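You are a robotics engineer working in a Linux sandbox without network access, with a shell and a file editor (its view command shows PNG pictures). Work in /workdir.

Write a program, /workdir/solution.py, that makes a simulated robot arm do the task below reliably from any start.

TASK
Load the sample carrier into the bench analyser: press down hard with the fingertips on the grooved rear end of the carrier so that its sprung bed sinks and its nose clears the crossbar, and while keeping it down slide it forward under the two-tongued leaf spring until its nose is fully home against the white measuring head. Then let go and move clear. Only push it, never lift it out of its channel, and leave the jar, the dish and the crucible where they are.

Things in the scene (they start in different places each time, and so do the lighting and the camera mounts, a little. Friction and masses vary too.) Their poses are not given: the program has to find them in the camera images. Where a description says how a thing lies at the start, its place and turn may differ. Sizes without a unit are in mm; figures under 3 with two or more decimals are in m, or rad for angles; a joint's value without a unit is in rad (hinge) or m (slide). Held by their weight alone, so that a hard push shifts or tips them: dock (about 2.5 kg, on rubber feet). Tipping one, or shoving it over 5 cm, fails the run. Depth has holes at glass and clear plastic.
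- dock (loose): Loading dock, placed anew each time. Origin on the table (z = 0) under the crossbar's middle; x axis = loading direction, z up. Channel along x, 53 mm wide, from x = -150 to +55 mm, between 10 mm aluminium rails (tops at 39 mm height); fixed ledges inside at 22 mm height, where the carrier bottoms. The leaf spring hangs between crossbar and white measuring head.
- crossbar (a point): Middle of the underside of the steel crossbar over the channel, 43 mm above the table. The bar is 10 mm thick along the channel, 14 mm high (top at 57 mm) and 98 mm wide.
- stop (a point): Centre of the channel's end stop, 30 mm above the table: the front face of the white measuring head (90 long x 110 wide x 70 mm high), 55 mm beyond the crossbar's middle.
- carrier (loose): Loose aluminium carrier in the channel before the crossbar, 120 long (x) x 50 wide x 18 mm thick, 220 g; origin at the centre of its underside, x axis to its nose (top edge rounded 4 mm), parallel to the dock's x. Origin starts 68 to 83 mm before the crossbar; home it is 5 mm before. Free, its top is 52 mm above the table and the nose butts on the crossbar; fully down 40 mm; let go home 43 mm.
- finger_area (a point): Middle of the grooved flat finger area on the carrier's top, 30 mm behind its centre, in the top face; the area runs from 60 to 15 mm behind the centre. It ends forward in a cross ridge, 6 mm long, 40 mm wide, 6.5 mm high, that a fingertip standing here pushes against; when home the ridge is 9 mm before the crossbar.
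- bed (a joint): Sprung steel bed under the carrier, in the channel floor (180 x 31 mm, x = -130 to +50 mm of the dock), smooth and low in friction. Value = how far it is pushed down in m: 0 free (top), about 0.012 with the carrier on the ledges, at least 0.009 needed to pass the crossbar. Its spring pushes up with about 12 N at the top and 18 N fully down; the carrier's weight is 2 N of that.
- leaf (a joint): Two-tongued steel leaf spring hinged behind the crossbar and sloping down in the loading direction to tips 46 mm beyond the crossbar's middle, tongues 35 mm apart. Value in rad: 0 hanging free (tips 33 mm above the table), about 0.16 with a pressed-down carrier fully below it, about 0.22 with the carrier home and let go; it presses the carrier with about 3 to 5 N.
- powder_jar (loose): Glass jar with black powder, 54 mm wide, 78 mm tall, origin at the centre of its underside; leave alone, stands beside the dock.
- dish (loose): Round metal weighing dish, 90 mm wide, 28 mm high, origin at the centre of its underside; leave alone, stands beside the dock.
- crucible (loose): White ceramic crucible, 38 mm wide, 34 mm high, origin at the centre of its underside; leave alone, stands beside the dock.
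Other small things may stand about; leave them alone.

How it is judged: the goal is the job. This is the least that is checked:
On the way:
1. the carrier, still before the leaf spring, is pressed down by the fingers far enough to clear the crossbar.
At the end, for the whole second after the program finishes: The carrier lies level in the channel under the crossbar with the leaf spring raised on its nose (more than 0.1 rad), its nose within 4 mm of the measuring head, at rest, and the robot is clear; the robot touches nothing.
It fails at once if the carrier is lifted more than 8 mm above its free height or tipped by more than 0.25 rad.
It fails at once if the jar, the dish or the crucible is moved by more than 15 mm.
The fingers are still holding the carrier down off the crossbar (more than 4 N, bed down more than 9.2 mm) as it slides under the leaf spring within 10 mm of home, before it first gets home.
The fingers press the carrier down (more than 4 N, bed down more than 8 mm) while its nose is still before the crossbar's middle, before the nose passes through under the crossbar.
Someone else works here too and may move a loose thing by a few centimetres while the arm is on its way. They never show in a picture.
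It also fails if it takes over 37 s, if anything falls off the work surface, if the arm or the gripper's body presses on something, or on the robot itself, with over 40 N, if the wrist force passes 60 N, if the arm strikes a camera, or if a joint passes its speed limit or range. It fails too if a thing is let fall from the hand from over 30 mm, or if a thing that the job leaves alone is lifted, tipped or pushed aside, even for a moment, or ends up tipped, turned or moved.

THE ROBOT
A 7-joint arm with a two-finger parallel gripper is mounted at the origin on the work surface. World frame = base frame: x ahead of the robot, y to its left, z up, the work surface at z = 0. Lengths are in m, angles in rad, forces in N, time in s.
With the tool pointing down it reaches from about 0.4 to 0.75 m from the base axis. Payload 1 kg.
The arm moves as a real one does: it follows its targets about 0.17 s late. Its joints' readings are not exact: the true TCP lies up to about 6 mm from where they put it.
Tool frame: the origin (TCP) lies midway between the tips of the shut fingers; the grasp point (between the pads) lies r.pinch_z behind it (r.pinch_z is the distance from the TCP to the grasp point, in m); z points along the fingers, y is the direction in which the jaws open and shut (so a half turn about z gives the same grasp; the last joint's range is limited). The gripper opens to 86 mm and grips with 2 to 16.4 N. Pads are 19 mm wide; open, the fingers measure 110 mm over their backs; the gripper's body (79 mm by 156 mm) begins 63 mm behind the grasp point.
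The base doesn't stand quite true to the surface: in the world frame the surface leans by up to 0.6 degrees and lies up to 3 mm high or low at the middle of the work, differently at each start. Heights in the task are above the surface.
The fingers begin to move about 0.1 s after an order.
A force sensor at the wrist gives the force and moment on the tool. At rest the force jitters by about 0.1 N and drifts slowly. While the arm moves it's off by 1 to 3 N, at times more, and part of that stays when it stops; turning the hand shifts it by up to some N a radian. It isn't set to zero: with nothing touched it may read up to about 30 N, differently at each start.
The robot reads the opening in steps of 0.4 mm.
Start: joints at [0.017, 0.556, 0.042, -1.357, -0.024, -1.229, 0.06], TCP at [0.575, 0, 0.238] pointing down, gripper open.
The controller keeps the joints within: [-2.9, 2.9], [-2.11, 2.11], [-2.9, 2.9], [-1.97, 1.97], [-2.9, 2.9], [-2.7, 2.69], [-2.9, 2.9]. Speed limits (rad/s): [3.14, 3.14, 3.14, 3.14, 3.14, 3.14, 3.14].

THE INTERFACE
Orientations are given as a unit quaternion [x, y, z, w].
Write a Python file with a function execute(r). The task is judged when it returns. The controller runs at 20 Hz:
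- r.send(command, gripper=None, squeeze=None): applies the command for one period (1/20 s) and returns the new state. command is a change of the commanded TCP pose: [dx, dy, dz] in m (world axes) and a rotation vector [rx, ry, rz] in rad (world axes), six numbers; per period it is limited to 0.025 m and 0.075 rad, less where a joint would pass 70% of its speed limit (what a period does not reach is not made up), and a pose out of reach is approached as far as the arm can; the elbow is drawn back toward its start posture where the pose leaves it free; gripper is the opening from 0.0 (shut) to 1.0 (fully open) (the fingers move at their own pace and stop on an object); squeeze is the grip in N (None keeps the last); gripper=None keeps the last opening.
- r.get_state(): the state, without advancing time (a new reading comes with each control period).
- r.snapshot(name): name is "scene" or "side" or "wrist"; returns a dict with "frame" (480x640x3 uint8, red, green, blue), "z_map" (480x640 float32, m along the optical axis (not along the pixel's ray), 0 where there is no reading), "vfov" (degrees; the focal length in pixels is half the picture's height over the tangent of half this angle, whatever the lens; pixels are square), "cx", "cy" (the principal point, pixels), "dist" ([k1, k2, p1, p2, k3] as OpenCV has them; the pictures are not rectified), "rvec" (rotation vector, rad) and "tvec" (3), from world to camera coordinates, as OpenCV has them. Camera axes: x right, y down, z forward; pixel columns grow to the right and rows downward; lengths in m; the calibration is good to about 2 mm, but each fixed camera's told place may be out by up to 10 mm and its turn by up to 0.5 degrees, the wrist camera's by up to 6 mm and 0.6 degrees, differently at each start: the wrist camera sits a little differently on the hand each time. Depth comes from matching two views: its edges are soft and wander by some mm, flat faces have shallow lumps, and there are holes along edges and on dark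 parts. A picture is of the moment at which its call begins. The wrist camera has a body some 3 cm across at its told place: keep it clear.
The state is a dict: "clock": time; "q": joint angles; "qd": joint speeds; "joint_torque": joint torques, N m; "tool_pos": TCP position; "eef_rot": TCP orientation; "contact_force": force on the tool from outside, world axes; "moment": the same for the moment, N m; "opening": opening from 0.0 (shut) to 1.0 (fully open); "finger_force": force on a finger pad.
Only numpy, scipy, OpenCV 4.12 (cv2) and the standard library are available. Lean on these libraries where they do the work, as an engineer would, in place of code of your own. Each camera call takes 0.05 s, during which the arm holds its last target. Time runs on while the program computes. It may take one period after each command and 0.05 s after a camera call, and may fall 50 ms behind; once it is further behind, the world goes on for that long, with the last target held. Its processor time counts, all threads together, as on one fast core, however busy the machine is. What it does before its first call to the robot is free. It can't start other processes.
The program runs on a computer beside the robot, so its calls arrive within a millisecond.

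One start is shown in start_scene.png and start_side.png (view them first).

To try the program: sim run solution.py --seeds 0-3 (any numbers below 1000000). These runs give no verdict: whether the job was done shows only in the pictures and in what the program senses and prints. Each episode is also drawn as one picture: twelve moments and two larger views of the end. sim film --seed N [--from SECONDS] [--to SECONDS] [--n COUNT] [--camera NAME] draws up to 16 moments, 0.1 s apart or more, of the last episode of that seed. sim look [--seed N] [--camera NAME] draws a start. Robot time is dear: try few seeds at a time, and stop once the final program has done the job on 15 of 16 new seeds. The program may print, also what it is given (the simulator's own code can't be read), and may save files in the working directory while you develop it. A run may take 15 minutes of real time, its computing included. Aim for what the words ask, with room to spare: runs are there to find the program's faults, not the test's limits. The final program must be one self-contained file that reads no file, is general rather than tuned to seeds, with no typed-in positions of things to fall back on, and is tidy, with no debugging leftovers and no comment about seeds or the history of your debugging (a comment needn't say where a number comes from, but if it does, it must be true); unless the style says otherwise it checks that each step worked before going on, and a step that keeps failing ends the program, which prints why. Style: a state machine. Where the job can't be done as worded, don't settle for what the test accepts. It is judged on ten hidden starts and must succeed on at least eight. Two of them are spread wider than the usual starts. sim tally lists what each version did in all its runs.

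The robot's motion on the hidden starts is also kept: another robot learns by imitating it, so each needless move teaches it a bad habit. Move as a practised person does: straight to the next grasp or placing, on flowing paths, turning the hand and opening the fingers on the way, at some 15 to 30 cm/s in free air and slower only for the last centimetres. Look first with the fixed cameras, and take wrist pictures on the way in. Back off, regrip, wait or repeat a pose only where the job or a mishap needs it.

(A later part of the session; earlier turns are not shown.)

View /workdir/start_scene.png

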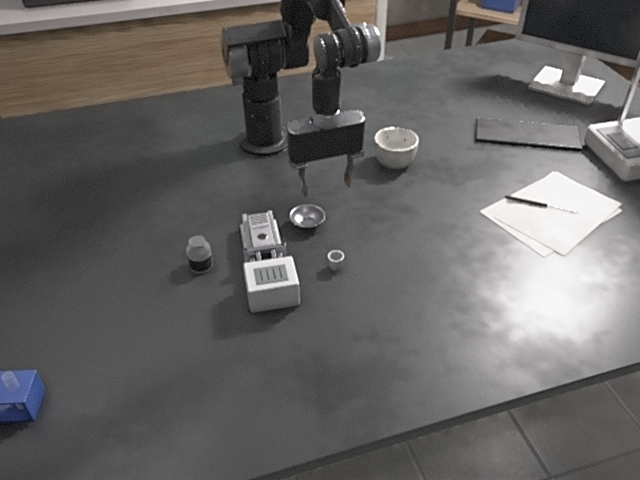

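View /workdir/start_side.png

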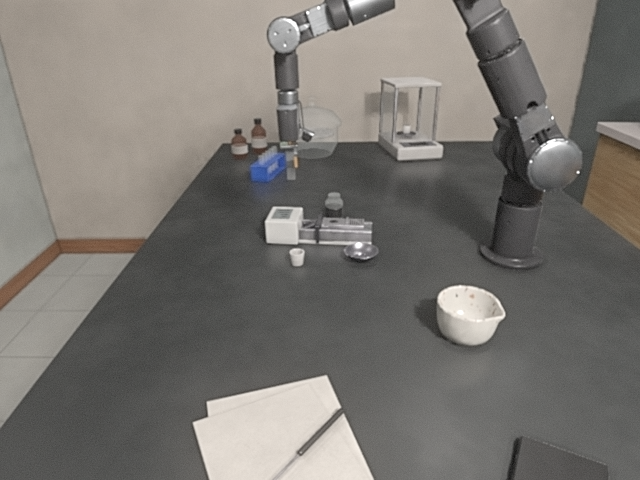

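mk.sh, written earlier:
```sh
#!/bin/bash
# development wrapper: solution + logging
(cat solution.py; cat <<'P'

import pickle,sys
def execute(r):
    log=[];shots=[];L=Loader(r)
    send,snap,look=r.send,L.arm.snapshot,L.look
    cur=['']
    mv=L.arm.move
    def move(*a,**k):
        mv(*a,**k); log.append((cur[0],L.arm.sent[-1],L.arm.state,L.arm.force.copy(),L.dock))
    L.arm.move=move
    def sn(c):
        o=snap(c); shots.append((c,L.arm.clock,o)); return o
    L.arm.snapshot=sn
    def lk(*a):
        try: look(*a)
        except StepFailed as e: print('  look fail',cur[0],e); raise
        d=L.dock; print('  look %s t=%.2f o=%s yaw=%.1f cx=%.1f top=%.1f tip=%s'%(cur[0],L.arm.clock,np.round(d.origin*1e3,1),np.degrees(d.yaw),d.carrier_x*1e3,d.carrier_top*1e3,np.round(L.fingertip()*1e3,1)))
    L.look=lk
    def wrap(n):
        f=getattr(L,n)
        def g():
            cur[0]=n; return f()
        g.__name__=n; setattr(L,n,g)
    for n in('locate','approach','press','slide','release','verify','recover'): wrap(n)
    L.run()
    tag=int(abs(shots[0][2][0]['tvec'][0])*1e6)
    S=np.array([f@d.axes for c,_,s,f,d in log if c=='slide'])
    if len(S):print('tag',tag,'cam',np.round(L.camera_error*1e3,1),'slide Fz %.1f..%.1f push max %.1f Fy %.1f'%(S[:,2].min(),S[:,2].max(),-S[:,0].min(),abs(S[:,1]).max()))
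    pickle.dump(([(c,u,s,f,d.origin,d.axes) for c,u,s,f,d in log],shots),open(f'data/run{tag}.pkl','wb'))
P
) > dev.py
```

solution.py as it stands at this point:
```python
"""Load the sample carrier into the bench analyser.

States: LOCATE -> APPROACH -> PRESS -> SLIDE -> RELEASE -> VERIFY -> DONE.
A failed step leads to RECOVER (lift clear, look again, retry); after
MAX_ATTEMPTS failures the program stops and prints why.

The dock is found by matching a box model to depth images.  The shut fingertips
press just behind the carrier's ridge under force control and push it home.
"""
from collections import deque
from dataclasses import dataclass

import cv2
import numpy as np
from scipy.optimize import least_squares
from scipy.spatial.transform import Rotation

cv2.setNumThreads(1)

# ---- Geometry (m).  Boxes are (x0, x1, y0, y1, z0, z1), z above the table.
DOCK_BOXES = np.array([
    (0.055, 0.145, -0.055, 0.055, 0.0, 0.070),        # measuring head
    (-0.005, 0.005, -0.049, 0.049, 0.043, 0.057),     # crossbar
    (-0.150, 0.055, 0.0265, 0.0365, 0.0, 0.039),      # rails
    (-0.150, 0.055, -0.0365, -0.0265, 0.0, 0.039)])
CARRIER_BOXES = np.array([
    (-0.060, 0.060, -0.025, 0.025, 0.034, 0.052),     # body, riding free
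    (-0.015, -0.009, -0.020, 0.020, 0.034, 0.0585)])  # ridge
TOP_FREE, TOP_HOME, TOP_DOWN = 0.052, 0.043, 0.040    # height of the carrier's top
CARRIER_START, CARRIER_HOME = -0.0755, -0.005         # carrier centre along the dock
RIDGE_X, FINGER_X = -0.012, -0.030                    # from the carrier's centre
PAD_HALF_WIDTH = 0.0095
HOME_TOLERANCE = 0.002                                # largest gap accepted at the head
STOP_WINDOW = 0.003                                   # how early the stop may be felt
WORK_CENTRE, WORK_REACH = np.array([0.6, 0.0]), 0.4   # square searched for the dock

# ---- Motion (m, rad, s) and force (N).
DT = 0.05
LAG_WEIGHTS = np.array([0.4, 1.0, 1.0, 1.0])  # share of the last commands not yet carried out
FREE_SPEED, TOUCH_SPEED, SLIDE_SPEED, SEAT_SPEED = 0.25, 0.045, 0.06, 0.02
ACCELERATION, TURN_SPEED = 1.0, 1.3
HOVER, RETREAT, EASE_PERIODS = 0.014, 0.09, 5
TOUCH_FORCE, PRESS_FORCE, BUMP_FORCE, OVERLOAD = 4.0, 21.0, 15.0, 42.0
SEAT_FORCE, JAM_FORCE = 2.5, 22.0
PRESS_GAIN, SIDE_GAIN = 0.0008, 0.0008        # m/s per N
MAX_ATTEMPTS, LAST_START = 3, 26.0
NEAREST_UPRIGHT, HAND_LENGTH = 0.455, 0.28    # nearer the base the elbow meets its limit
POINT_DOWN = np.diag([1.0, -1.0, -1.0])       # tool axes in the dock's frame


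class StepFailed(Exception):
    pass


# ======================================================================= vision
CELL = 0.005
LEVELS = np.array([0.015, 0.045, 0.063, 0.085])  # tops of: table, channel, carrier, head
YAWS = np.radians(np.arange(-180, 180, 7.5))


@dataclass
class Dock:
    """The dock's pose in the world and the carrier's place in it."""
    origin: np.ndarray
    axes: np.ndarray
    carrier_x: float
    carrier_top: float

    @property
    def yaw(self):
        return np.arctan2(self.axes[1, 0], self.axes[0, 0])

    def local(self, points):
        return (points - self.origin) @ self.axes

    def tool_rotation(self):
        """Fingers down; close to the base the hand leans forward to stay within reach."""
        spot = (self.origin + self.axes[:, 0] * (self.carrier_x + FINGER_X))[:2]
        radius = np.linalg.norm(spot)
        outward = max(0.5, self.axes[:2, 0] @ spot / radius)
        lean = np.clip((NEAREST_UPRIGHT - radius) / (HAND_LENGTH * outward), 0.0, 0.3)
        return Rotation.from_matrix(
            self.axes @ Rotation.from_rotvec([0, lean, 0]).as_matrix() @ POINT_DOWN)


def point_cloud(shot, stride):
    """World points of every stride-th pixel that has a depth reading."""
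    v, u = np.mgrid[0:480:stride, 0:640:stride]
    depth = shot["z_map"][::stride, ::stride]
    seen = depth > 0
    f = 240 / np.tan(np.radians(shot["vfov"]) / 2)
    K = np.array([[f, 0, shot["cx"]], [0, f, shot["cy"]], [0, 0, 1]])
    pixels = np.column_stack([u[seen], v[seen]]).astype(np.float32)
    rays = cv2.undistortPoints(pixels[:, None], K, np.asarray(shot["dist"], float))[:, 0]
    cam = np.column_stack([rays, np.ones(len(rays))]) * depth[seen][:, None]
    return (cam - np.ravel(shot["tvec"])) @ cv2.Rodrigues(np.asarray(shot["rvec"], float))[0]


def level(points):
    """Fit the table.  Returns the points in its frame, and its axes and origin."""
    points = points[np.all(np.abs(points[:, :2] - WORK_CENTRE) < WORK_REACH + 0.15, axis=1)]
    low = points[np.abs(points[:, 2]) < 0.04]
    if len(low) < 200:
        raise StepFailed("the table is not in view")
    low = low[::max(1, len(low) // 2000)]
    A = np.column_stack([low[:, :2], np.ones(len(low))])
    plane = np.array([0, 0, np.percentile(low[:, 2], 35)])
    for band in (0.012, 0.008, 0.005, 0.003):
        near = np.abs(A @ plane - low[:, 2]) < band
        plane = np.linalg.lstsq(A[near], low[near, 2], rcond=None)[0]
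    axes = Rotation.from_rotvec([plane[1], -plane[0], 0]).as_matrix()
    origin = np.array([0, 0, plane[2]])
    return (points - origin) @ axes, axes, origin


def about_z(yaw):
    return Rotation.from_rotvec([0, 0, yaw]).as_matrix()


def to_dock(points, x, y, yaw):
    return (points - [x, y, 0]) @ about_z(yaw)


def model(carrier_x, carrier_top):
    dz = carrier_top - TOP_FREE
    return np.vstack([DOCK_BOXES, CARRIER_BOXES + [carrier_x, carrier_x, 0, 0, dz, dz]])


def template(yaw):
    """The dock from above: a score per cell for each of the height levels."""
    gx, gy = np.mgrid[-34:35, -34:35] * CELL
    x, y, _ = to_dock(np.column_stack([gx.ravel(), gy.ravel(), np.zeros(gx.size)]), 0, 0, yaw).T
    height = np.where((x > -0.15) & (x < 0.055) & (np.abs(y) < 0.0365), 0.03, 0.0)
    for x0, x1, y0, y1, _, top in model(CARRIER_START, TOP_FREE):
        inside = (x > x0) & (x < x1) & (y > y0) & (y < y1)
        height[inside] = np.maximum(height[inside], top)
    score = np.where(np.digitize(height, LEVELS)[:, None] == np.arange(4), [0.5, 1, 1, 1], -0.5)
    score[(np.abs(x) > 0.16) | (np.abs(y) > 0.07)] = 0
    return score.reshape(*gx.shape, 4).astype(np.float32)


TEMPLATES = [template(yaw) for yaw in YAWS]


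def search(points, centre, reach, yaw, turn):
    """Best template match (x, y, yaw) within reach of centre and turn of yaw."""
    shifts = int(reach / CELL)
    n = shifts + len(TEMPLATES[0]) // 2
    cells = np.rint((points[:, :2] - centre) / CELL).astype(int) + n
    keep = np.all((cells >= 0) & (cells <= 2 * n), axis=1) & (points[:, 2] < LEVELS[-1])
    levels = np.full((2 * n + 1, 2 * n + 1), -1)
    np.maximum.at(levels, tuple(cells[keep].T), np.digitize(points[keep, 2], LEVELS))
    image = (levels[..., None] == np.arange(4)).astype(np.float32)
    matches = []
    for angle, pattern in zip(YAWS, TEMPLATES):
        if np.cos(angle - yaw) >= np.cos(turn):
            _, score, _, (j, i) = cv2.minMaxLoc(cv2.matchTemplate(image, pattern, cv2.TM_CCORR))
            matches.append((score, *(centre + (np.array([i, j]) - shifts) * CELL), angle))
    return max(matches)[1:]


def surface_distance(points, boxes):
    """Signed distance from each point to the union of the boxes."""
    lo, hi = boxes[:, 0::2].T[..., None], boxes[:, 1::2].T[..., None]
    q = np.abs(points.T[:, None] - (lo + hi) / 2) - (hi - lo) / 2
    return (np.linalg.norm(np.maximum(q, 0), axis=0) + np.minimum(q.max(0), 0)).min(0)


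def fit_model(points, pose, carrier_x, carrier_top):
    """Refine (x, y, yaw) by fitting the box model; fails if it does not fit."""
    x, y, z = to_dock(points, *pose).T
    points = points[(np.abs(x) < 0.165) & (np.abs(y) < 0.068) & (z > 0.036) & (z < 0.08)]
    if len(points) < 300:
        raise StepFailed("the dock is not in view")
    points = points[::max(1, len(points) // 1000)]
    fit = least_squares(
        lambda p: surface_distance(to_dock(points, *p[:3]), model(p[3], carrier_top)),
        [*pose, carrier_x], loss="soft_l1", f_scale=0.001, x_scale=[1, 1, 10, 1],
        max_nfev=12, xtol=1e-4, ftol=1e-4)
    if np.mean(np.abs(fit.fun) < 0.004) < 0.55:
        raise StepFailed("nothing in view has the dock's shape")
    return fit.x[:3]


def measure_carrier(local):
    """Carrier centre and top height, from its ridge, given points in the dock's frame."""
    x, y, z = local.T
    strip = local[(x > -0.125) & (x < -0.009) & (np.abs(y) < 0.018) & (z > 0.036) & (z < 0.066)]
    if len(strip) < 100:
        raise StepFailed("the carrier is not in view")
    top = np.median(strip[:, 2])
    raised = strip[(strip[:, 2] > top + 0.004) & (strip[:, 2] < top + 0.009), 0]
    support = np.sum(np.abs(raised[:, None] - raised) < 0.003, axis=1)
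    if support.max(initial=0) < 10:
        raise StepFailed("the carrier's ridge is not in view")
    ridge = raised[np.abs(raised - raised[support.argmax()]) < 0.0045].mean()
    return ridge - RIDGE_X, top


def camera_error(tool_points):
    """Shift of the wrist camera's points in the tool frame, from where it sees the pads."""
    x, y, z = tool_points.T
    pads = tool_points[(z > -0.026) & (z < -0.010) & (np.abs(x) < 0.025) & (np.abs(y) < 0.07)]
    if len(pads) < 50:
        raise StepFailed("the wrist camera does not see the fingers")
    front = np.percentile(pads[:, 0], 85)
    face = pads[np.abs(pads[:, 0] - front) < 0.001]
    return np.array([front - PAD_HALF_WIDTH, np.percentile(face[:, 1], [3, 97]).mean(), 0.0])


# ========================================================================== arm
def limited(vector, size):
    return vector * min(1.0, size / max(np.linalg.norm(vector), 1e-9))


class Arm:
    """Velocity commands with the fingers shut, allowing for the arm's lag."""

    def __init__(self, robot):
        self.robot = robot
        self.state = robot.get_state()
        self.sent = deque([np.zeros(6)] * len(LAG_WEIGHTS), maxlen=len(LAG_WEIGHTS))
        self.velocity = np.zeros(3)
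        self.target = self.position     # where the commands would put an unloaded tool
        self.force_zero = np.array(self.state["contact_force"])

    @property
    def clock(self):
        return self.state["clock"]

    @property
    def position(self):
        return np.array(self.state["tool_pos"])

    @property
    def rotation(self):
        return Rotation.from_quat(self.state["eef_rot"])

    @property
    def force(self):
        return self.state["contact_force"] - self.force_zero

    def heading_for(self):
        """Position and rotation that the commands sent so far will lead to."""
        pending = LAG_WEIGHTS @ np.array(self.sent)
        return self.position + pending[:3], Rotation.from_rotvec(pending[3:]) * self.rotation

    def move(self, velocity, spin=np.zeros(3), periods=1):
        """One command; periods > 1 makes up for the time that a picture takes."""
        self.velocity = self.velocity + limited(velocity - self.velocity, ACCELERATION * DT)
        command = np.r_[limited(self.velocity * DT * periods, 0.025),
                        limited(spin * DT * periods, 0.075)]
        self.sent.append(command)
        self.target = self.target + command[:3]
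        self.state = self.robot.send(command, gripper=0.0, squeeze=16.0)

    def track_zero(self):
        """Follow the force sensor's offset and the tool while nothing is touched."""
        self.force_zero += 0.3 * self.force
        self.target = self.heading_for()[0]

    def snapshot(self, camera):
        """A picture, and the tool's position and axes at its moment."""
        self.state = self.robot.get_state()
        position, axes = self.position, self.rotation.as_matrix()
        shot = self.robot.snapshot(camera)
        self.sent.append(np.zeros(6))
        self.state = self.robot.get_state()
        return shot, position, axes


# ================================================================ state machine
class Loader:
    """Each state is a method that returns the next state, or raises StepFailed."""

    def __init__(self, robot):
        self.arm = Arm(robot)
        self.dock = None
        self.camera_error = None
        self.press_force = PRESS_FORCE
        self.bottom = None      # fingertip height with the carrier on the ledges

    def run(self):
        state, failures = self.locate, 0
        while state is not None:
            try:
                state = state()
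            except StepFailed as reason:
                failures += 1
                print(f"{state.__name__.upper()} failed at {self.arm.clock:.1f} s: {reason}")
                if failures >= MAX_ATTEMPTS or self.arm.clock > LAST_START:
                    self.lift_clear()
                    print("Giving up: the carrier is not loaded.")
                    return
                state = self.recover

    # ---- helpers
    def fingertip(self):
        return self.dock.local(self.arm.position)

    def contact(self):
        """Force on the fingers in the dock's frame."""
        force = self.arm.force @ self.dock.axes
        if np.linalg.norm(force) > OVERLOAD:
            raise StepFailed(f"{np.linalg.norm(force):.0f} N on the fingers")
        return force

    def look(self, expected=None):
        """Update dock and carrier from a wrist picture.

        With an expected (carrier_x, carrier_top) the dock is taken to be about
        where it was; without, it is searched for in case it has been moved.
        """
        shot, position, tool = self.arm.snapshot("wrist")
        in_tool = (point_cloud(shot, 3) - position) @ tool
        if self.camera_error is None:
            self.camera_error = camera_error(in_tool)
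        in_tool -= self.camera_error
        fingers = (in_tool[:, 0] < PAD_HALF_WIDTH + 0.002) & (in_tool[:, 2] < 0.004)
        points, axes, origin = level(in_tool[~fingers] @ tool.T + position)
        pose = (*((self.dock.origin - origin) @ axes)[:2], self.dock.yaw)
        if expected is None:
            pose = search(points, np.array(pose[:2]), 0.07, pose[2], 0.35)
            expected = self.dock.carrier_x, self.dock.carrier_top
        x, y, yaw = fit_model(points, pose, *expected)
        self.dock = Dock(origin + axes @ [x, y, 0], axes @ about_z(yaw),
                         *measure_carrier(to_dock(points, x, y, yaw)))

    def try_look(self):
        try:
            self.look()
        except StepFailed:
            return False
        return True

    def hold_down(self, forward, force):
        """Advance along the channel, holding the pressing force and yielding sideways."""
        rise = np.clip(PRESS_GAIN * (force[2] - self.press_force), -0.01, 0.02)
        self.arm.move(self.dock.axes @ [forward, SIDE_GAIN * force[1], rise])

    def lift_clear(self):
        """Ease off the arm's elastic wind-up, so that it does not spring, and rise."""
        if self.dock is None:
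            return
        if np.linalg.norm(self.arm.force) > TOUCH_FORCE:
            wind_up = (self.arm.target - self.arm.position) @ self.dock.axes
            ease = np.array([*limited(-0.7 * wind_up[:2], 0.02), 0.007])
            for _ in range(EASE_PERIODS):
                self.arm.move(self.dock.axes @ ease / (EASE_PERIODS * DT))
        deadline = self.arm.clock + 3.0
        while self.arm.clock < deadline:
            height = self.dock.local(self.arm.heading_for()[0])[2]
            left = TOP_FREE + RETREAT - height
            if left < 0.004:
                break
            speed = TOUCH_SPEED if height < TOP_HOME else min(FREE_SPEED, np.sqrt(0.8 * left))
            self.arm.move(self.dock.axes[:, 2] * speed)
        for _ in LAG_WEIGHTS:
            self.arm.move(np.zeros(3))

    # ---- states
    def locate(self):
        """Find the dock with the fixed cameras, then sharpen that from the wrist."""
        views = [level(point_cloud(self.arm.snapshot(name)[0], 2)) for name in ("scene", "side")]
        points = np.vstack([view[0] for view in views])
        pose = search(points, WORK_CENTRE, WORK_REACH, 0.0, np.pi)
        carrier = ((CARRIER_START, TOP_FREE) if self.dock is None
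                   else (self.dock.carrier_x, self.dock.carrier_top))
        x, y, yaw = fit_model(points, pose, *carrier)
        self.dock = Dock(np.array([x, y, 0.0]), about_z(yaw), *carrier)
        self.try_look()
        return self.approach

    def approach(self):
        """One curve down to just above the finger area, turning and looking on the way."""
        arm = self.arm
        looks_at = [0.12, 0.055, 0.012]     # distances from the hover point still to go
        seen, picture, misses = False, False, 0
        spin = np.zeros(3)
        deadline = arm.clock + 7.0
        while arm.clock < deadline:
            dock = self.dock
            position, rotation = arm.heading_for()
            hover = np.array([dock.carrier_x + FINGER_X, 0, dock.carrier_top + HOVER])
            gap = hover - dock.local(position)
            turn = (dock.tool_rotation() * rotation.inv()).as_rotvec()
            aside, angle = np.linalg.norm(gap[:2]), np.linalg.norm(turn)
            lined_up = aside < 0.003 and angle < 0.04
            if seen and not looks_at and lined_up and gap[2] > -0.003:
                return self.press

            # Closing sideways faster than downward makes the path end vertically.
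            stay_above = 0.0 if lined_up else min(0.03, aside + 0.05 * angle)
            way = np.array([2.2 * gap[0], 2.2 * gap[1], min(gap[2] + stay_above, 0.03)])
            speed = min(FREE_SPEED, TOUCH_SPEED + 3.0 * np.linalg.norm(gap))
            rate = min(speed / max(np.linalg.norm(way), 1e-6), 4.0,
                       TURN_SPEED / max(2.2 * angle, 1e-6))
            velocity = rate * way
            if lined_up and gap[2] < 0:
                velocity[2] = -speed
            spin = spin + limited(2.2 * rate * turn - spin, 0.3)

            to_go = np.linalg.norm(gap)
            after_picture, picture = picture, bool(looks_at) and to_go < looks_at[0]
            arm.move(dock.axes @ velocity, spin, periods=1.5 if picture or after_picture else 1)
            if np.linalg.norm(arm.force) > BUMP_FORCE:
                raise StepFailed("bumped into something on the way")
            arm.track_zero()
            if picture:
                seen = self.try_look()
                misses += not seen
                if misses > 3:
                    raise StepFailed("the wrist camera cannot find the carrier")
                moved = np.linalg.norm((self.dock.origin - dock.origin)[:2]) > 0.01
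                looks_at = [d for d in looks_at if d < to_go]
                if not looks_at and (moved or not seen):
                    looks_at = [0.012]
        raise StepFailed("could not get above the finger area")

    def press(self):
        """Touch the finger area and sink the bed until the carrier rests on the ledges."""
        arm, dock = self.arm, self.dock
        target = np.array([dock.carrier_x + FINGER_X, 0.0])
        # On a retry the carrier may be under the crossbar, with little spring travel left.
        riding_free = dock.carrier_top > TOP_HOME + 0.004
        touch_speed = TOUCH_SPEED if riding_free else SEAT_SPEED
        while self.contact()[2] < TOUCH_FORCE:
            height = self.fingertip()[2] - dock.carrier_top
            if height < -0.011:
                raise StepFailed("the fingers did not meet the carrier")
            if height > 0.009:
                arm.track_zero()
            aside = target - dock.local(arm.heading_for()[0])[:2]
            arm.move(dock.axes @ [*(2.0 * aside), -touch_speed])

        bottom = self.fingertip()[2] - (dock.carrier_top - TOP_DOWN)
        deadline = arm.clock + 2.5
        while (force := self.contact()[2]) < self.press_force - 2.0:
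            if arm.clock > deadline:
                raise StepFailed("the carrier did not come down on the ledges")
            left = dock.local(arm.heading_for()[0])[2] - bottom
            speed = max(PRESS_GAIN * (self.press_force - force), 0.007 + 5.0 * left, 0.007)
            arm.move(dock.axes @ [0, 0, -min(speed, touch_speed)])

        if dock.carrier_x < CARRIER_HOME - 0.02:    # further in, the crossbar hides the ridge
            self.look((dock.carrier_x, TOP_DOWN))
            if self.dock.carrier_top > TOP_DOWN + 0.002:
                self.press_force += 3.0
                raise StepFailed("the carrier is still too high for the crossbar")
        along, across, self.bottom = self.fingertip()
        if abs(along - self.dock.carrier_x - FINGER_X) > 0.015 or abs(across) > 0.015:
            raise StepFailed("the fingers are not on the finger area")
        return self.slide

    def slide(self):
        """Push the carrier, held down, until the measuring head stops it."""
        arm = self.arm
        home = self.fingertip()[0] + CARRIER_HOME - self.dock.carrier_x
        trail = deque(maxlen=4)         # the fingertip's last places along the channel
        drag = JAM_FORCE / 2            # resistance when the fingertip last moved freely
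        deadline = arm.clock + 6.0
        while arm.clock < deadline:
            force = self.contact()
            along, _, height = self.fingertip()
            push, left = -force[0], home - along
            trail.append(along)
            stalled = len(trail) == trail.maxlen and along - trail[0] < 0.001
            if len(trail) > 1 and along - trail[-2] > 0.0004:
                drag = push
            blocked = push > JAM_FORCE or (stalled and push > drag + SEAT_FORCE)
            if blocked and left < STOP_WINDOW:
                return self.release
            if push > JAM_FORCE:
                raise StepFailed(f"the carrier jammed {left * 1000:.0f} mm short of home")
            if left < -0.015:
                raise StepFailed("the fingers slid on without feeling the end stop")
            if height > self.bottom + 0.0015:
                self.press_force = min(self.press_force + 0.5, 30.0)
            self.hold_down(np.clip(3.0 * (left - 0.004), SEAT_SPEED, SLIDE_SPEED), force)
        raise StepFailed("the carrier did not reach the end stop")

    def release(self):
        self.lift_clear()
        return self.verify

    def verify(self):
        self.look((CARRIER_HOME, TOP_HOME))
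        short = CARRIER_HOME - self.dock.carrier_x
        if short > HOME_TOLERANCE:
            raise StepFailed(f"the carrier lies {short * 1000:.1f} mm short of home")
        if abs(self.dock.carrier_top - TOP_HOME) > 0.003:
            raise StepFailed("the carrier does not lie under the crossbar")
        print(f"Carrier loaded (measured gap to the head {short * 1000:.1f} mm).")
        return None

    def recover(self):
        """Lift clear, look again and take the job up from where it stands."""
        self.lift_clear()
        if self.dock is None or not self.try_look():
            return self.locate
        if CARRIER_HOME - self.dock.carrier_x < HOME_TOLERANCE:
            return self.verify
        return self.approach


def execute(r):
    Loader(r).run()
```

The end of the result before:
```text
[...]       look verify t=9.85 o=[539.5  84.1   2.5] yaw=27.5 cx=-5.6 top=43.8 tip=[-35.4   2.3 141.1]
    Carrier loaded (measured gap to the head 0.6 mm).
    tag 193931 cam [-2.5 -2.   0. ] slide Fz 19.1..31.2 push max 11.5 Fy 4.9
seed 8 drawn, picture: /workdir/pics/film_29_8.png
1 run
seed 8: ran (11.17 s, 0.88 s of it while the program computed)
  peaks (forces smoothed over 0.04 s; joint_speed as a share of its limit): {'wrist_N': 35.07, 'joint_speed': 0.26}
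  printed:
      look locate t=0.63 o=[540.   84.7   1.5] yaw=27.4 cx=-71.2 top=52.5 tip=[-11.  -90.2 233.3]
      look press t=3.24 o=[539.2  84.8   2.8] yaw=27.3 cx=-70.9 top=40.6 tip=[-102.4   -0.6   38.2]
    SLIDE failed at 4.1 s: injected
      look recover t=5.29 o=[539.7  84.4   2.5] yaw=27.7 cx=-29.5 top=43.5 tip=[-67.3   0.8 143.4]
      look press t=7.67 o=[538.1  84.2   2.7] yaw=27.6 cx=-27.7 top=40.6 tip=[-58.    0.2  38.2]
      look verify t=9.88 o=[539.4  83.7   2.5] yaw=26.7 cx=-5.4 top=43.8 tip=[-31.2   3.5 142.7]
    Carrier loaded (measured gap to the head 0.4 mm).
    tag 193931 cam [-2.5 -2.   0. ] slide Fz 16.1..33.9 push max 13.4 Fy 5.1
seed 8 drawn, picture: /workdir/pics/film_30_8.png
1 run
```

```bash
cd /workdir; python3 - <<'E'
s=open('solution.py').read()
def rep(a,b):
    global s
    assert s.count(a)==1,a
    s=s.replace(a,b)
rep("""        self.sent.append(command)
        self.target = self.target + command[:3]
        self.state = self.robot.send(command, gripper=0.0, squeeze=16.0)
""","""        before = self.clock
        self.state = self.robot.send(command, gripper=0.0, squeeze=16.0)
        idle = round((self.clock - before) / DT) - 1    # periods lost to computing
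        self.sent.extend([np.zeros(6)] * idle + [command])
        self.target = self.target + command[:3]
""")
open('solution.py','w').write(s)
E
sim run solution.py --seeds 100-107
```

```text
seed 100: ran (7.23 s, 0.33 s of it while the program computed)
  peaks (forces smoothed over 0.04 s; joint_speed as a share of its limit): {'wrist_N': 28.67, 'joint_speed': 0.38}
  printed:
    Carrier loaded (measured gap to the head 0.1 mm).
seed 101: ran (7.05 s, 0.35 s of it while the program computed)
  peaks (forces smoothed over 0.04 s; joint_speed as a share of its limit): {'wrist_N': 29.9, 'joint_speed': 0.23}
  printed:
    Carrier loaded (measured gap to the head 0.3 mm).
seed 102: ran (6.74 s, 0.34 s of it while the program computed)
  peaks (forces smoothed over 0.04 s; joint_speed as a share of its limit): {'wrist_N': 33.88, 'joint_speed': 0.22}
  printed:
    Carrier loaded (measured gap to the head 0.7 mm).
seed 103: ran (7.46 s, 0.31 s of it while the program computed)
  peaks (forces smoothed over 0.04 s; joint_speed as a share of its limit): {'wrist_N': 26.8, 'joint_speed': 0.3}
  printed:
    Carrier loaded (measured gap to the head 0.1 mm).
seed 104: ran (7.7 s, 0.3 s of it while the program computed)
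  peaks (forces smoothed over 0.04 s; joint_speed as a share of its limit): {'wrist_N': 33.27, 'joint_speed': 0.3}
  printed:
    Carrier loaded (measured gap to the head 0.7 mm).
seed 105: ran (7.32 s, 0.33 s of it while the program computed)
  peaks (forces smoothed over 0.04 s; joint_speed as a share of its limit): {'wrist_N': 32.83, 'joint_speed': 0.17}
  printed:
    Carrier loaded (measured gap to the head -0.0 mm).
seed 106: ran (7.61 s, 0.31 s of it while the program computed)
  peaks (forces smoothed over 0.04 s; joint_speed as a share of its limit): {'wrist_N': 31.24, 'joint_speed': 0.15}
  printed:
    Carrier loaded (measured gap to the head 0.3 mm).
seed 107: ran (7.02 s, 0.32 s of it while the program computed)
  peaks (forces smoothed over 0.04 s; joint_speed as a share of its limit): {'wrist_N': 32.76, 'joint_speed': 0.28}
  printed:
    Carrier loaded (measured gap to the head 0.1 mm).
seed 100 drawn, picture: /workdir/pics/film_38_100.png
seed 101 drawn, picture: /workdir/pics/film_38_101.png
seed 102 drawn, picture: /workdir/pics/film_38_102.png
seed 103 drawn, picture: /workdir/pics/film_38_103.png
seed 104 drawn, picture: /workdir/pics/film_38_104.png
seed 105 drawn, picture: /workdir/pics/film_38_105.png
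seed 106 drawn, picture: /workdir/pics/film_38_106.png
seed 107 drawn, picture: /workdir/pics/film_38_107.png
8 run
```

```bash
cd /workdir; sim run solution.py --seeds 108-115 | grep -v drawn; python3 - <<'E'
import cv2,glob,numpy as np
I=[cv2.imread(glob.glob(f'pics/film_*_{s}.png')[0]) for s in range(100,116)]
W=[i[675:,100:560] for i in I]
cv2.imwrite('m.png',np.vstack([np.hstack(W[k:k+4]) for k in range(0,16,4)]))
S=[np.hstack([cv2.resize(i[y+50:y+190,x+50:x+240],None,fx=1.3,fy=1.3) for y,x in((0,0),(450,900))]) for i in I]
cv2.imwrite('m2.png',np.vstack([np.hstack(S[k:k+4]) for k in range(0,16,4)]))
E
sim tally
```

View /workdir/m.png

View /workdir/m2.png

```text
seed 108: ran (7.08 s, 0.33 s of it while the program computed)
  peaks (forces smoothed over 0.04 s; joint_speed as a share of its limit): {'wrist_N': 30.13, 'joint_speed': 0.21}
  printed:
    Carrier loaded (measured gap to the head 0.9 mm).
seed 109: ran (7.52 s, 0.32 s of it while the program computed)
  peaks (forces smoothed over 0.04 s; joint_speed as a share of its limit): {'wrist_N': 30.52, 'joint_speed': 0.22}
  printed:
    Carrier loaded (measured gap to the head 0.0 mm).
seed 110: ran (7.19 s, 0.34 s of it while the program computed)
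  peaks (forces smoothed over 0.04 s; joint_speed as a share of its limit): {'wrist_N': 30.7, 'joint_speed': 0.2}
  printed:
    Carrier loaded (measured gap to the head 0.2 mm).
seed 111: ran (7.03 s, 0.38 s of it while the program computed)
  peaks (forces smoothed over 0.04 s; joint_speed as a share of its limit): {'wrist_N': 33.87, 'joint_speed': 0.23}
  printed:
    Carrier loaded (measured gap to the head -0.2 mm).
seed 112: ran (7.49 s, 0.44 s of it while the program computed)
  peaks (forces smoothed over 0.04 s; joint_speed as a share of its limit): {'wrist_N': 29.84, 'joint_speed': 0.45}
  printed:
    Carrier loaded (measured gap to the head 0.2 mm).
seed 113: ran (8.08 s, 0.38 s of it while the program computed)
  peaks (forces smoothed over 0.04 s; joint_speed as a share of its limit): {'wrist_N': 31.57, 'joint_speed': 0.18}
  printed:
    Carrier loaded (measured gap to the head -0.2 mm).
seed 114: ran (7.56 s, 0.36 s of it while the program computed)
  peaks (forces smoothed over 0.04 s; joint_speed as a share of its limit): {'wrist_N': 29.0, 'joint_speed': 0.24}
  printed:
    Carrier loaded (measured gap to the head 0.8 mm).
seed 115: ran (7.03 s, 0.33 s of it while the program computed)
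  peaks (forces smoothed over 0.04 s; joint_speed as a share of its limit): {'wrist_N': 32.86, 'joint_speed': 0.24}
  printed:
    Carrier loaded (measured gap to the head 0.8 mm).
8 run
versions 1-1: 8 runs
version 2, probe.py: 1 runs, on seeds 0; peak wrist force 44 N, highest fall 0 mm, largest shift of a thing to be left alone 0 mm
version 3, dev.py: 2 runs, on seeds 0-1; peak wrist force 30 N, highest fall 0 mm, largest shift of a thing to be left alone 0 mm
version 4, dev.py: 4 runs, on seeds 1-4; peak wrist force 33 N, highest fall 0 mm, largest shift of a thing to be left alone 0 mm
version 5, dev.py: 8 runs, on seeds 5-12; peak wrist force 34 N, highest fall 0 mm, largest shift of a thing to be left alone 0 mm
version 6, f_lean.py: 1 runs, on seeds 8; peak wrist force 26 N, highest fall 0 mm, largest shift of a thing to be left alone 0 mm
version 7, f_moved.py: 1 runs, on seeds 8; peak wrist force 33 N, highest fall 0 mm, largest shift of a thing to be left alone 0 mm
version 8, f_short.py: 1 runs, on seeds 8; peak wrist force 32 N, highest fall 0 mm, largest shift of a thing to be left alone 0 mm
version 9, f_shorta.py: 1 runs, on seeds 8; peak wrist force 33 N, highest fall 0 mm, largest shift of a thing to be left alone 0 mm
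version 10, f_shortb.py: 1 runs, on seeds 8; peak wrist force 41 N, highest fall 0 mm, largest shift of a thing to be left alone 0 mm
version 11, f_shorta.py: 1 runs, on seeds 8; peak wrist force 32 N, highest fall 0 mm, largest shift of a thing to be left alone 0 mm
version 12, f_shortb.py: 1 runs, on seeds 8; peak wrist force 35 N, highest fall 0 mm, largest shift of a thing to be left alone 0 mm
version 13, solution.py as it stands: 16 runs, on seeds 100-115; peak wrist force 34 N, highest fall 0 mm, largest shift of a thing to be left alone 0 mm
```

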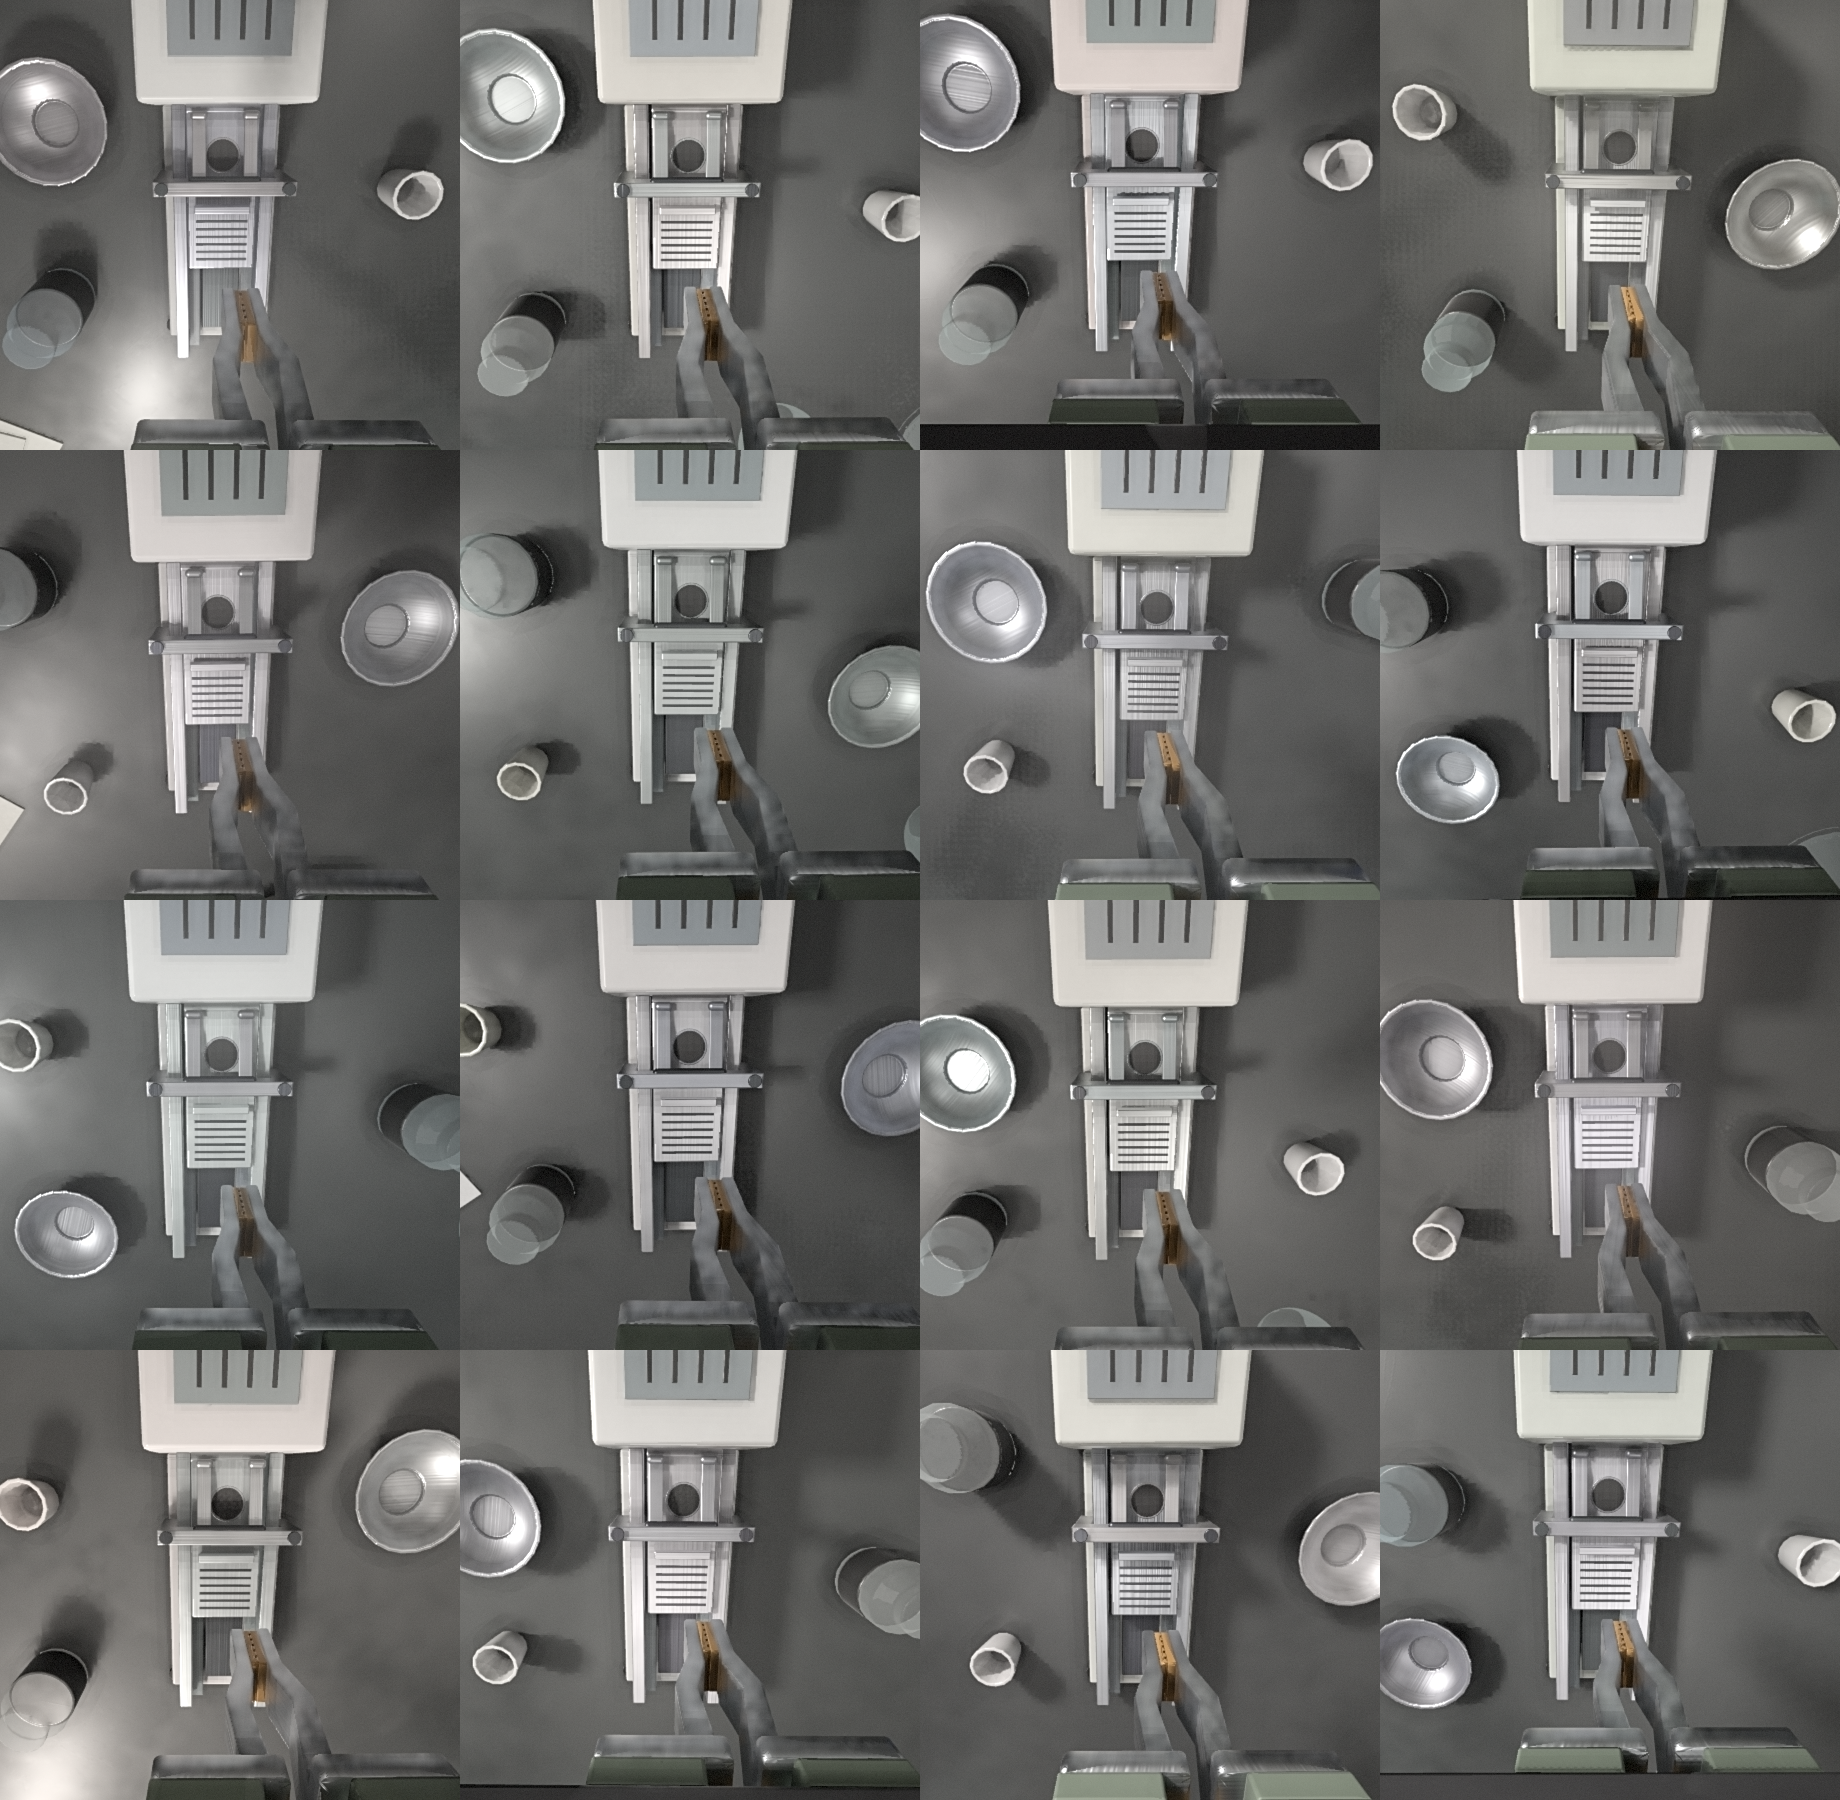

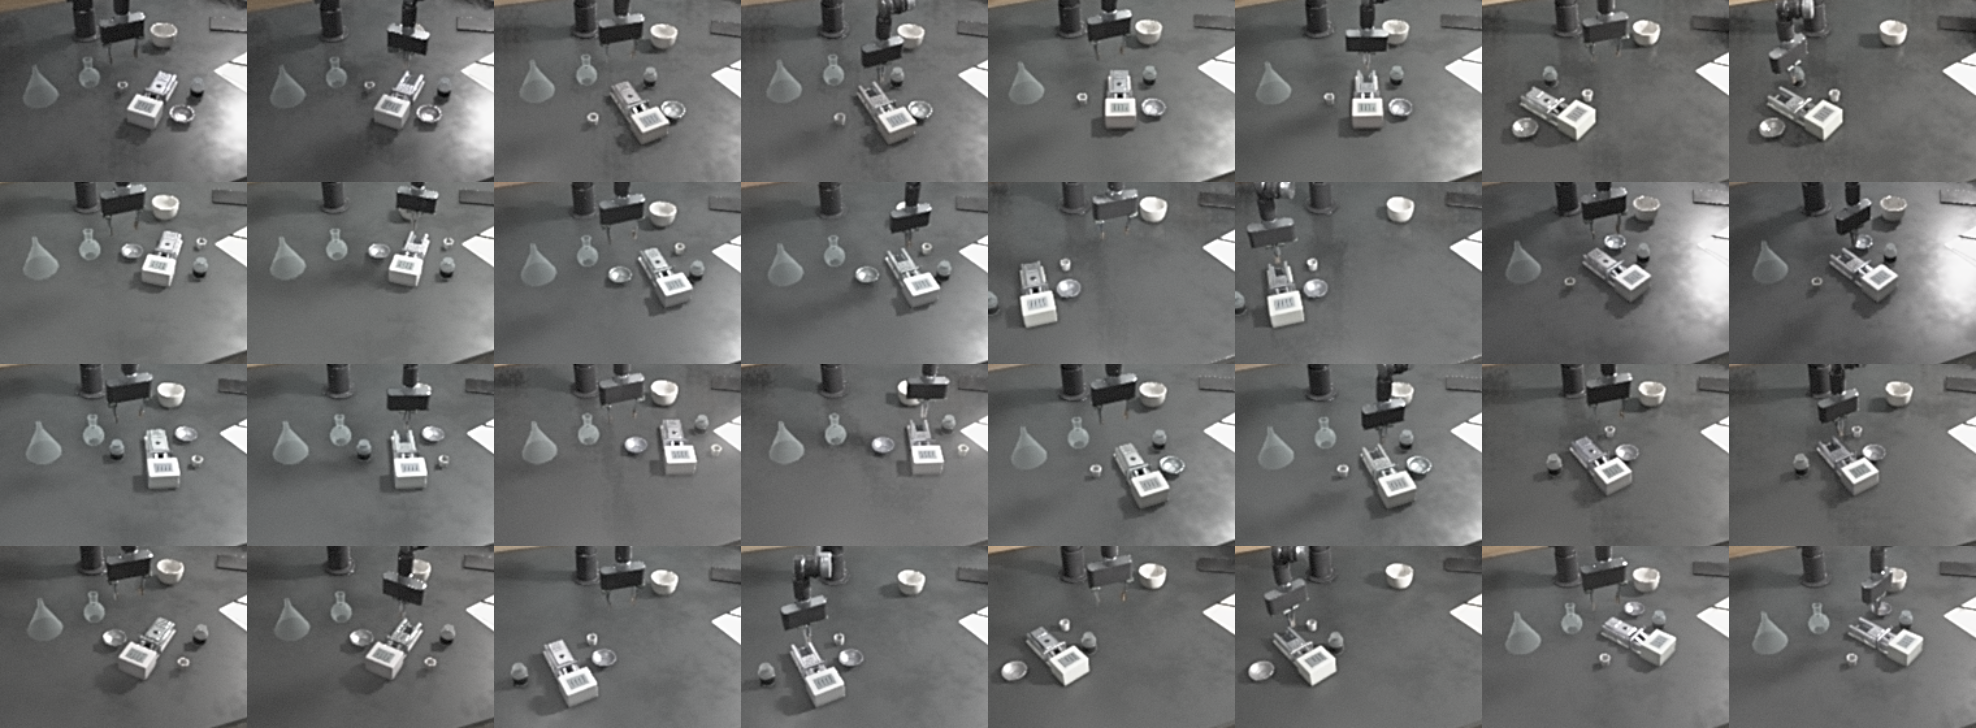

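```bash
cd /workdir; rm -rf f_*.py dev.py probe.py grab.py t?.py perc.py util.py show.py mk.sh m.png m2.png data __pycache__; grep -niE "seed|debug|pickle|open\(|inject" solution.py; sed -n '1,52p;280,480p' solution.py; ls
```

```text
"""Load the sample carrier into the bench analyser.

States: LOCATE -> APPROACH -> PRESS -> SLIDE -> RELEASE -> VERIFY -> DONE.
A failed step leads to RECOVER (lift clear, look again, retry); after
MAX_ATTEMPTS failures the program stops and prints why.

The dock is found by matching a box model to depth images.  The shut fingertips
press just behind the carrier's ridge under force control and push it home.
"""
from collections import deque
from dataclasses import dataclass

import cv2
import numpy as np
from scipy.optimize import least_squares
from scipy.spatial.transform import Rotation

cv2.setNumThreads(1)

# ---- Geometry (m).  Boxes are (x0, x1, y0, y1, z0, z1), z above the table.
DOCK_BOXES = np.array([
    (0.055, 0.145, -0.055, 0.055, 0.0, 0.070),        # measuring head
    (-0.005, 0.005, -0.049, 0.049, 0.043, 0.057),     # crossbar
    (-0.150, 0.055, 0.0265, 0.0365, 0.0, 0.039),      # rails
    (-0.150, 0.055, -0.0365, -0.0265, 0.0, 0.039)])
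CARRIER_BOXES = np.array([
    (-0.060, 0.060, -0.025, 0.025, 0.034, 0.052),     # body, riding free
    (-0.015, -0.009, -0.020, 0.020, 0.034, 0.0585)])  # ridge
TOP_FREE, TOP_HOME, TOP_DOWN = 0.052, 0.043, 0.040    # height of the carrier's top
CARRIER_START, CARRIER_HOME = -0.0755, -0.005         # carrier centre along the dock
RIDGE_X, FINGER_X = -0.012, -0.030                    # from the carrier's centre
PAD_HALF_WIDTH = 0.0095
HOME_TOLERANCE = 0.002                                # largest gap accepted at the head
STOP_WINDOW = 0.003                                   # how early the stop may be felt
WORK_CENTRE, WORK_REACH = np.array([0.6, 0.0]), 0.4   # square searched for the dock

# ---- Motion (m, rad, s) and force (N).
DT = 0.05
LAG_WEIGHTS = np.array([0.4, 1.0, 1.0, 1.0])  # share of the last commands not yet carried out
FREE_SPEED, TOUCH_SPEED, SLIDE_SPEED, SEAT_SPEED = 0.25, 0.045, 0.06, 0.02
ACCELERATION, TURN_SPEED = 1.0, 1.3
HOVER, RETREAT, EASE_PERIODS = 0.014, 0.09, 5
TOUCH_FORCE, PRESS_FORCE, BUMP_FORCE, OVERLOAD = 4.0, 21.0, 15.0, 42.0
SEAT_FORCE, JAM_FORCE = 2.5, 22.0
PRESS_GAIN, SIDE_GAIN = 0.0008, 0.0008        # m/s per N
MAX_ATTEMPTS, LAST_START = 3, 26.0
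NEAREST_UPRIGHT, HAND_LENGTH = 0.455, 0.28    # nearer the base the elbow meets its limit
POINT_DOWN = np.diag([1.0, -1.0, -1.0])       # tool axes in the dock's frame


class StepFailed(Exception):
    pass
        self.dock = None
        self.camera_error = None
        self.press_force = PRESS_FORCE
        self.bottom = None      # fingertip height with the carrier on the ledges

    def run(self):
        state, failures = self.locate, 0
        while state is not None:
            try:
                state = state()
            except StepFailed as reason:
                failures += 1
                print(f"{state.__name__.upper()} failed at {self.arm.clock:.1f} s: {reason}")
                if failures >= MAX_ATTEMPTS or self.arm.clock > LAST_START:
                    self.lift_clear()
                    print("Giving up: the carrier is not loaded.")
                    return
                state = self.recover

    # ---- helpers
    def fingertip(self):
        return self.dock.local(self.arm.position)

    def contact(self):
        """Force on the fingers in the dock's frame."""
        force = self.arm.force @ self.dock.axes
        if np.linalg.norm(force) > OVERLOAD:
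            raise StepFailed(f"{np.linalg.norm(force):.0f} N on the fingers")
        return force

    def look(self, expected=None):
        """Update dock and carrier from a wrist picture.

        With an expected (carrier_x, carrier_top) the dock is taken to be about
        where it was; without, it is searched for in case it has been moved.
        """
        shot, position, tool = self.arm.snapshot("wrist")
        in_tool = (point_cloud(shot, 3) - position) @ tool
        if self.camera_error is None:
            self.camera_error = camera_error(in_tool)
        in_tool -= self.camera_error
        fingers = (in_tool[:, 0] < PAD_HALF_WIDTH + 0.002) & (in_tool[:, 2] < 0.004)
        points, axes, origin = level(in_tool[~fingers] @ tool.T + position)
        pose = (*((self.dock.origin - origin) @ axes)[:2], self.dock.yaw)
        if expected is None:
            pose = search(points, np.array(pose[:2]), 0.07, pose[2], 0.35)
            expected = self.dock.carrier_x, self.dock.carrier_top
        x, y, yaw = fit_model(points, pose, *expected)
        self.dock = Dock(origin + axes @ [x, y, 0], axes @ about_z(yaw),
                         *measure_carrier(to_dock(points, x, y, yaw)))

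    def try_look(self):
        try:
            self.look()
        except StepFailed:
            return False
        return True

    def hold_down(self, forward, force):
        """Advance along the channel, holding the pressing force and yielding sideways."""
        rise = np.clip(PRESS_GAIN * (force[2] - self.press_force), -0.01, 0.02)
        self.arm.move(self.dock.axes @ [forward, SIDE_GAIN * force[1], rise])

    def lift_clear(self):
        """Ease off the arm's elastic wind-up, so that it does not spring, and rise."""
        if self.dock is None:
            return
        if np.linalg.norm(self.arm.force) > TOUCH_FORCE:
            wind_up = (self.arm.target - self.arm.position) @ self.dock.axes
            ease = np.array([*limited(-0.7 * wind_up[:2], 0.02), 0.007])
            for _ in range(EASE_PERIODS):
                self.arm.move(self.dock.axes @ ease / (EASE_PERIODS * DT))
        deadline = self.arm.clock + 3.0
        while self.arm.clock < deadline:
            height = self.dock.local(self.arm.heading_for()[0])[2]
            left = TOP_FREE + RETREAT - height
            if left < 0.004:
                break
            speed = TOUCH_SPEED if height < TOP_HOME else min(FREE_SPEED, np.sqrt(0.8 * left))
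            self.arm.move(self.dock.axes[:, 2] * speed)
        for _ in LAG_WEIGHTS:
            self.arm.move(np.zeros(3))

    # ---- states
    def locate(self):
        """Find the dock with the fixed cameras, then sharpen that from the wrist."""
        views = [level(point_cloud(self.arm.snapshot(name)[0], 2)) for name in ("scene", "side")]
        points = np.vstack([view[0] for view in views])
        pose = search(points, WORK_CENTRE, WORK_REACH, 0.0, np.pi)
        carrier = ((CARRIER_START, TOP_FREE) if self.dock is None
                   else (self.dock.carrier_x, self.dock.carrier_top))
        x, y, yaw = fit_model(points, pose, *carrier)
        self.dock = Dock(np.array([x, y, 0.0]), about_z(yaw), *carrier)
        self.try_look()
        return self.approach

    def approach(self):
        """One curve down to just above the finger area, turning and looking on the way."""
        arm = self.arm
        looks_at = [0.12, 0.055, 0.012]     # distances from the hover point still to go
        seen, picture, misses = False, False, 0
        spin = np.zeros(3)
        deadline = arm.clock + 7.0
        while arm.clock < deadline:
            dock = self.dock
            position, rotation = arm.heading_for()
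            hover = np.array([dock.carrier_x + FINGER_X, 0, dock.carrier_top + HOVER])
            gap = hover - dock.local(position)
            turn = (dock.tool_rotation() * rotation.inv()).as_rotvec()
            aside, angle = np.linalg.norm(gap[:2]), np.linalg.norm(turn)
            lined_up = aside < 0.003 and angle < 0.04
            if seen and not looks_at and lined_up and gap[2] > -0.003:
                return self.press

            # Closing sideways faster than downward makes the path end vertically.
            stay_above = 0.0 if lined_up else min(0.03, aside + 0.05 * angle)
            way = np.array([2.2 * gap[0], 2.2 * gap[1], min(gap[2] + stay_above, 0.03)])
            speed = min(FREE_SPEED, TOUCH_SPEED + 3.0 * np.linalg.norm(gap))
            rate = min(speed / max(np.linalg.norm(way), 1e-6), 4.0,
                       TURN_SPEED / max(2.2 * angle, 1e-6))
            velocity = rate * way
            if lined_up and gap[2] < 0:
                velocity[2] = -speed
            spin = spin + limited(2.2 * rate * turn - spin, 0.3)

            to_go = np.linalg.norm(gap)
            after_picture, picture = picture, bool(looks_at) and to_go < looks_at[0]
            arm.move(dock.axes @ velocity, spin, periods=1.5 if picture or after_picture else 1)
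            if np.linalg.norm(arm.force) > BUMP_FORCE:
                raise StepFailed("bumped into something on the way")
            arm.track_zero()
            if picture:
                seen = self.try_look()
                misses += not seen
                if misses > 3:
                    raise StepFailed("the wrist camera cannot find the carrier")
                moved = np.linalg.norm((self.dock.origin - dock.origin)[:2]) > 0.01
                looks_at = [d for d in looks_at if d < to_go]
                if not looks_at and (moved or not seen):
                    looks_at = [0.012]
        raise StepFailed("could not get above the finger area")

    def press(self):
        """Touch the finger area and sink the bed until the carrier rests on the ledges."""
        arm, dock = self.arm, self.dock
        target = np.array([dock.carrier_x + FINGER_X, 0.0])
        # On a retry the carrier may be under the crossbar, with little spring travel left.
        riding_free = dock.carrier_top > TOP_HOME + 0.004
        touch_speed = TOUCH_SPEED if riding_free else SEAT_SPEED
        while self.contact()[2] < TOUCH_FORCE:
            height = self.fingertip()[2] - dock.carrier_top
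            if height < -0.011:
                raise StepFailed("the fingers did not meet the carrier")
            if height > 0.009:
                arm.track_zero()
            aside = target - dock.local(arm.heading_for()[0])[:2]
            arm.move(dock.axes @ [*(2.0 * aside), -touch_speed])

        bottom = self.fingertip()[2] - (dock.carrier_top - TOP_DOWN)
        deadline = arm.clock + 2.5
        while (force := self.contact()[2]) < self.press_force - 2.0:
            if arm.clock > deadline:
                raise StepFailed("the carrier did not come down on the ledges")
            left = dock.local(arm.heading_for()[0])[2] - bottom
            speed = max(PRESS_GAIN * (self.press_force - force), 0.007 + 5.0 * left, 0.007)
            arm.move(dock.axes @ [0, 0, -min(speed, touch_speed)])

        if dock.carrier_x < CARRIER_HOME - 0.02:    # further in, the crossbar hides the ridge
            self.look((dock.carrier_x, TOP_DOWN))
            if self.dock.carrier_top > TOP_DOWN + 0.002:
                self.press_force += 3.0
                raise StepFailed("the carrier is still too high for the crossbar")
        along, across, self.bottom = self.fingertip()
        if abs(along - self.dock.carrier_x - FINGER_X) > 0.015 or abs(across) > 0.015:
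            raise StepFailed("the fingers are not on the finger area")
        return self.slide

    def slide(self):
        """Push the carrier, held down, until the measuring head stops it."""
        arm = self.arm
        home = self.fingertip()[0] + CARRIER_HOME - self.dock.carrier_x
        trail = deque(maxlen=4)         # the fingertip's last places along the channel
        drag = JAM_FORCE / 2            # resistance when the fingertip last moved freely
        deadline = arm.clock + 6.0
        while arm.clock < deadline:
            force = self.contact()
            along, _, height = self.fingertip()
            push, left = -force[0], home - along
            trail.append(along)
            stalled = len(trail) == trail.maxlen and along - trail[0] < 0.001
            if len(trail) > 1 and along - trail[-2] > 0.0004:
                drag = push
            blocked = push > JAM_FORCE or (stalled and push > drag + SEAT_FORCE)
            if blocked and left < STOP_WINDOW:
                return self.release
            if push > JAM_FORCE:
                raise StepFailed(f"the carrier jammed {left * 1000:.0f} mm short of home")
            if left < -0.015:
                raise StepFailed("the fingers slid on without feeling the end stop")
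            if height > self.bottom + 0.0015:
                self.press_force = min(self.press_force + 0.5, 30.0)
pics
solution.py
start_scene.png
start_side.png
```

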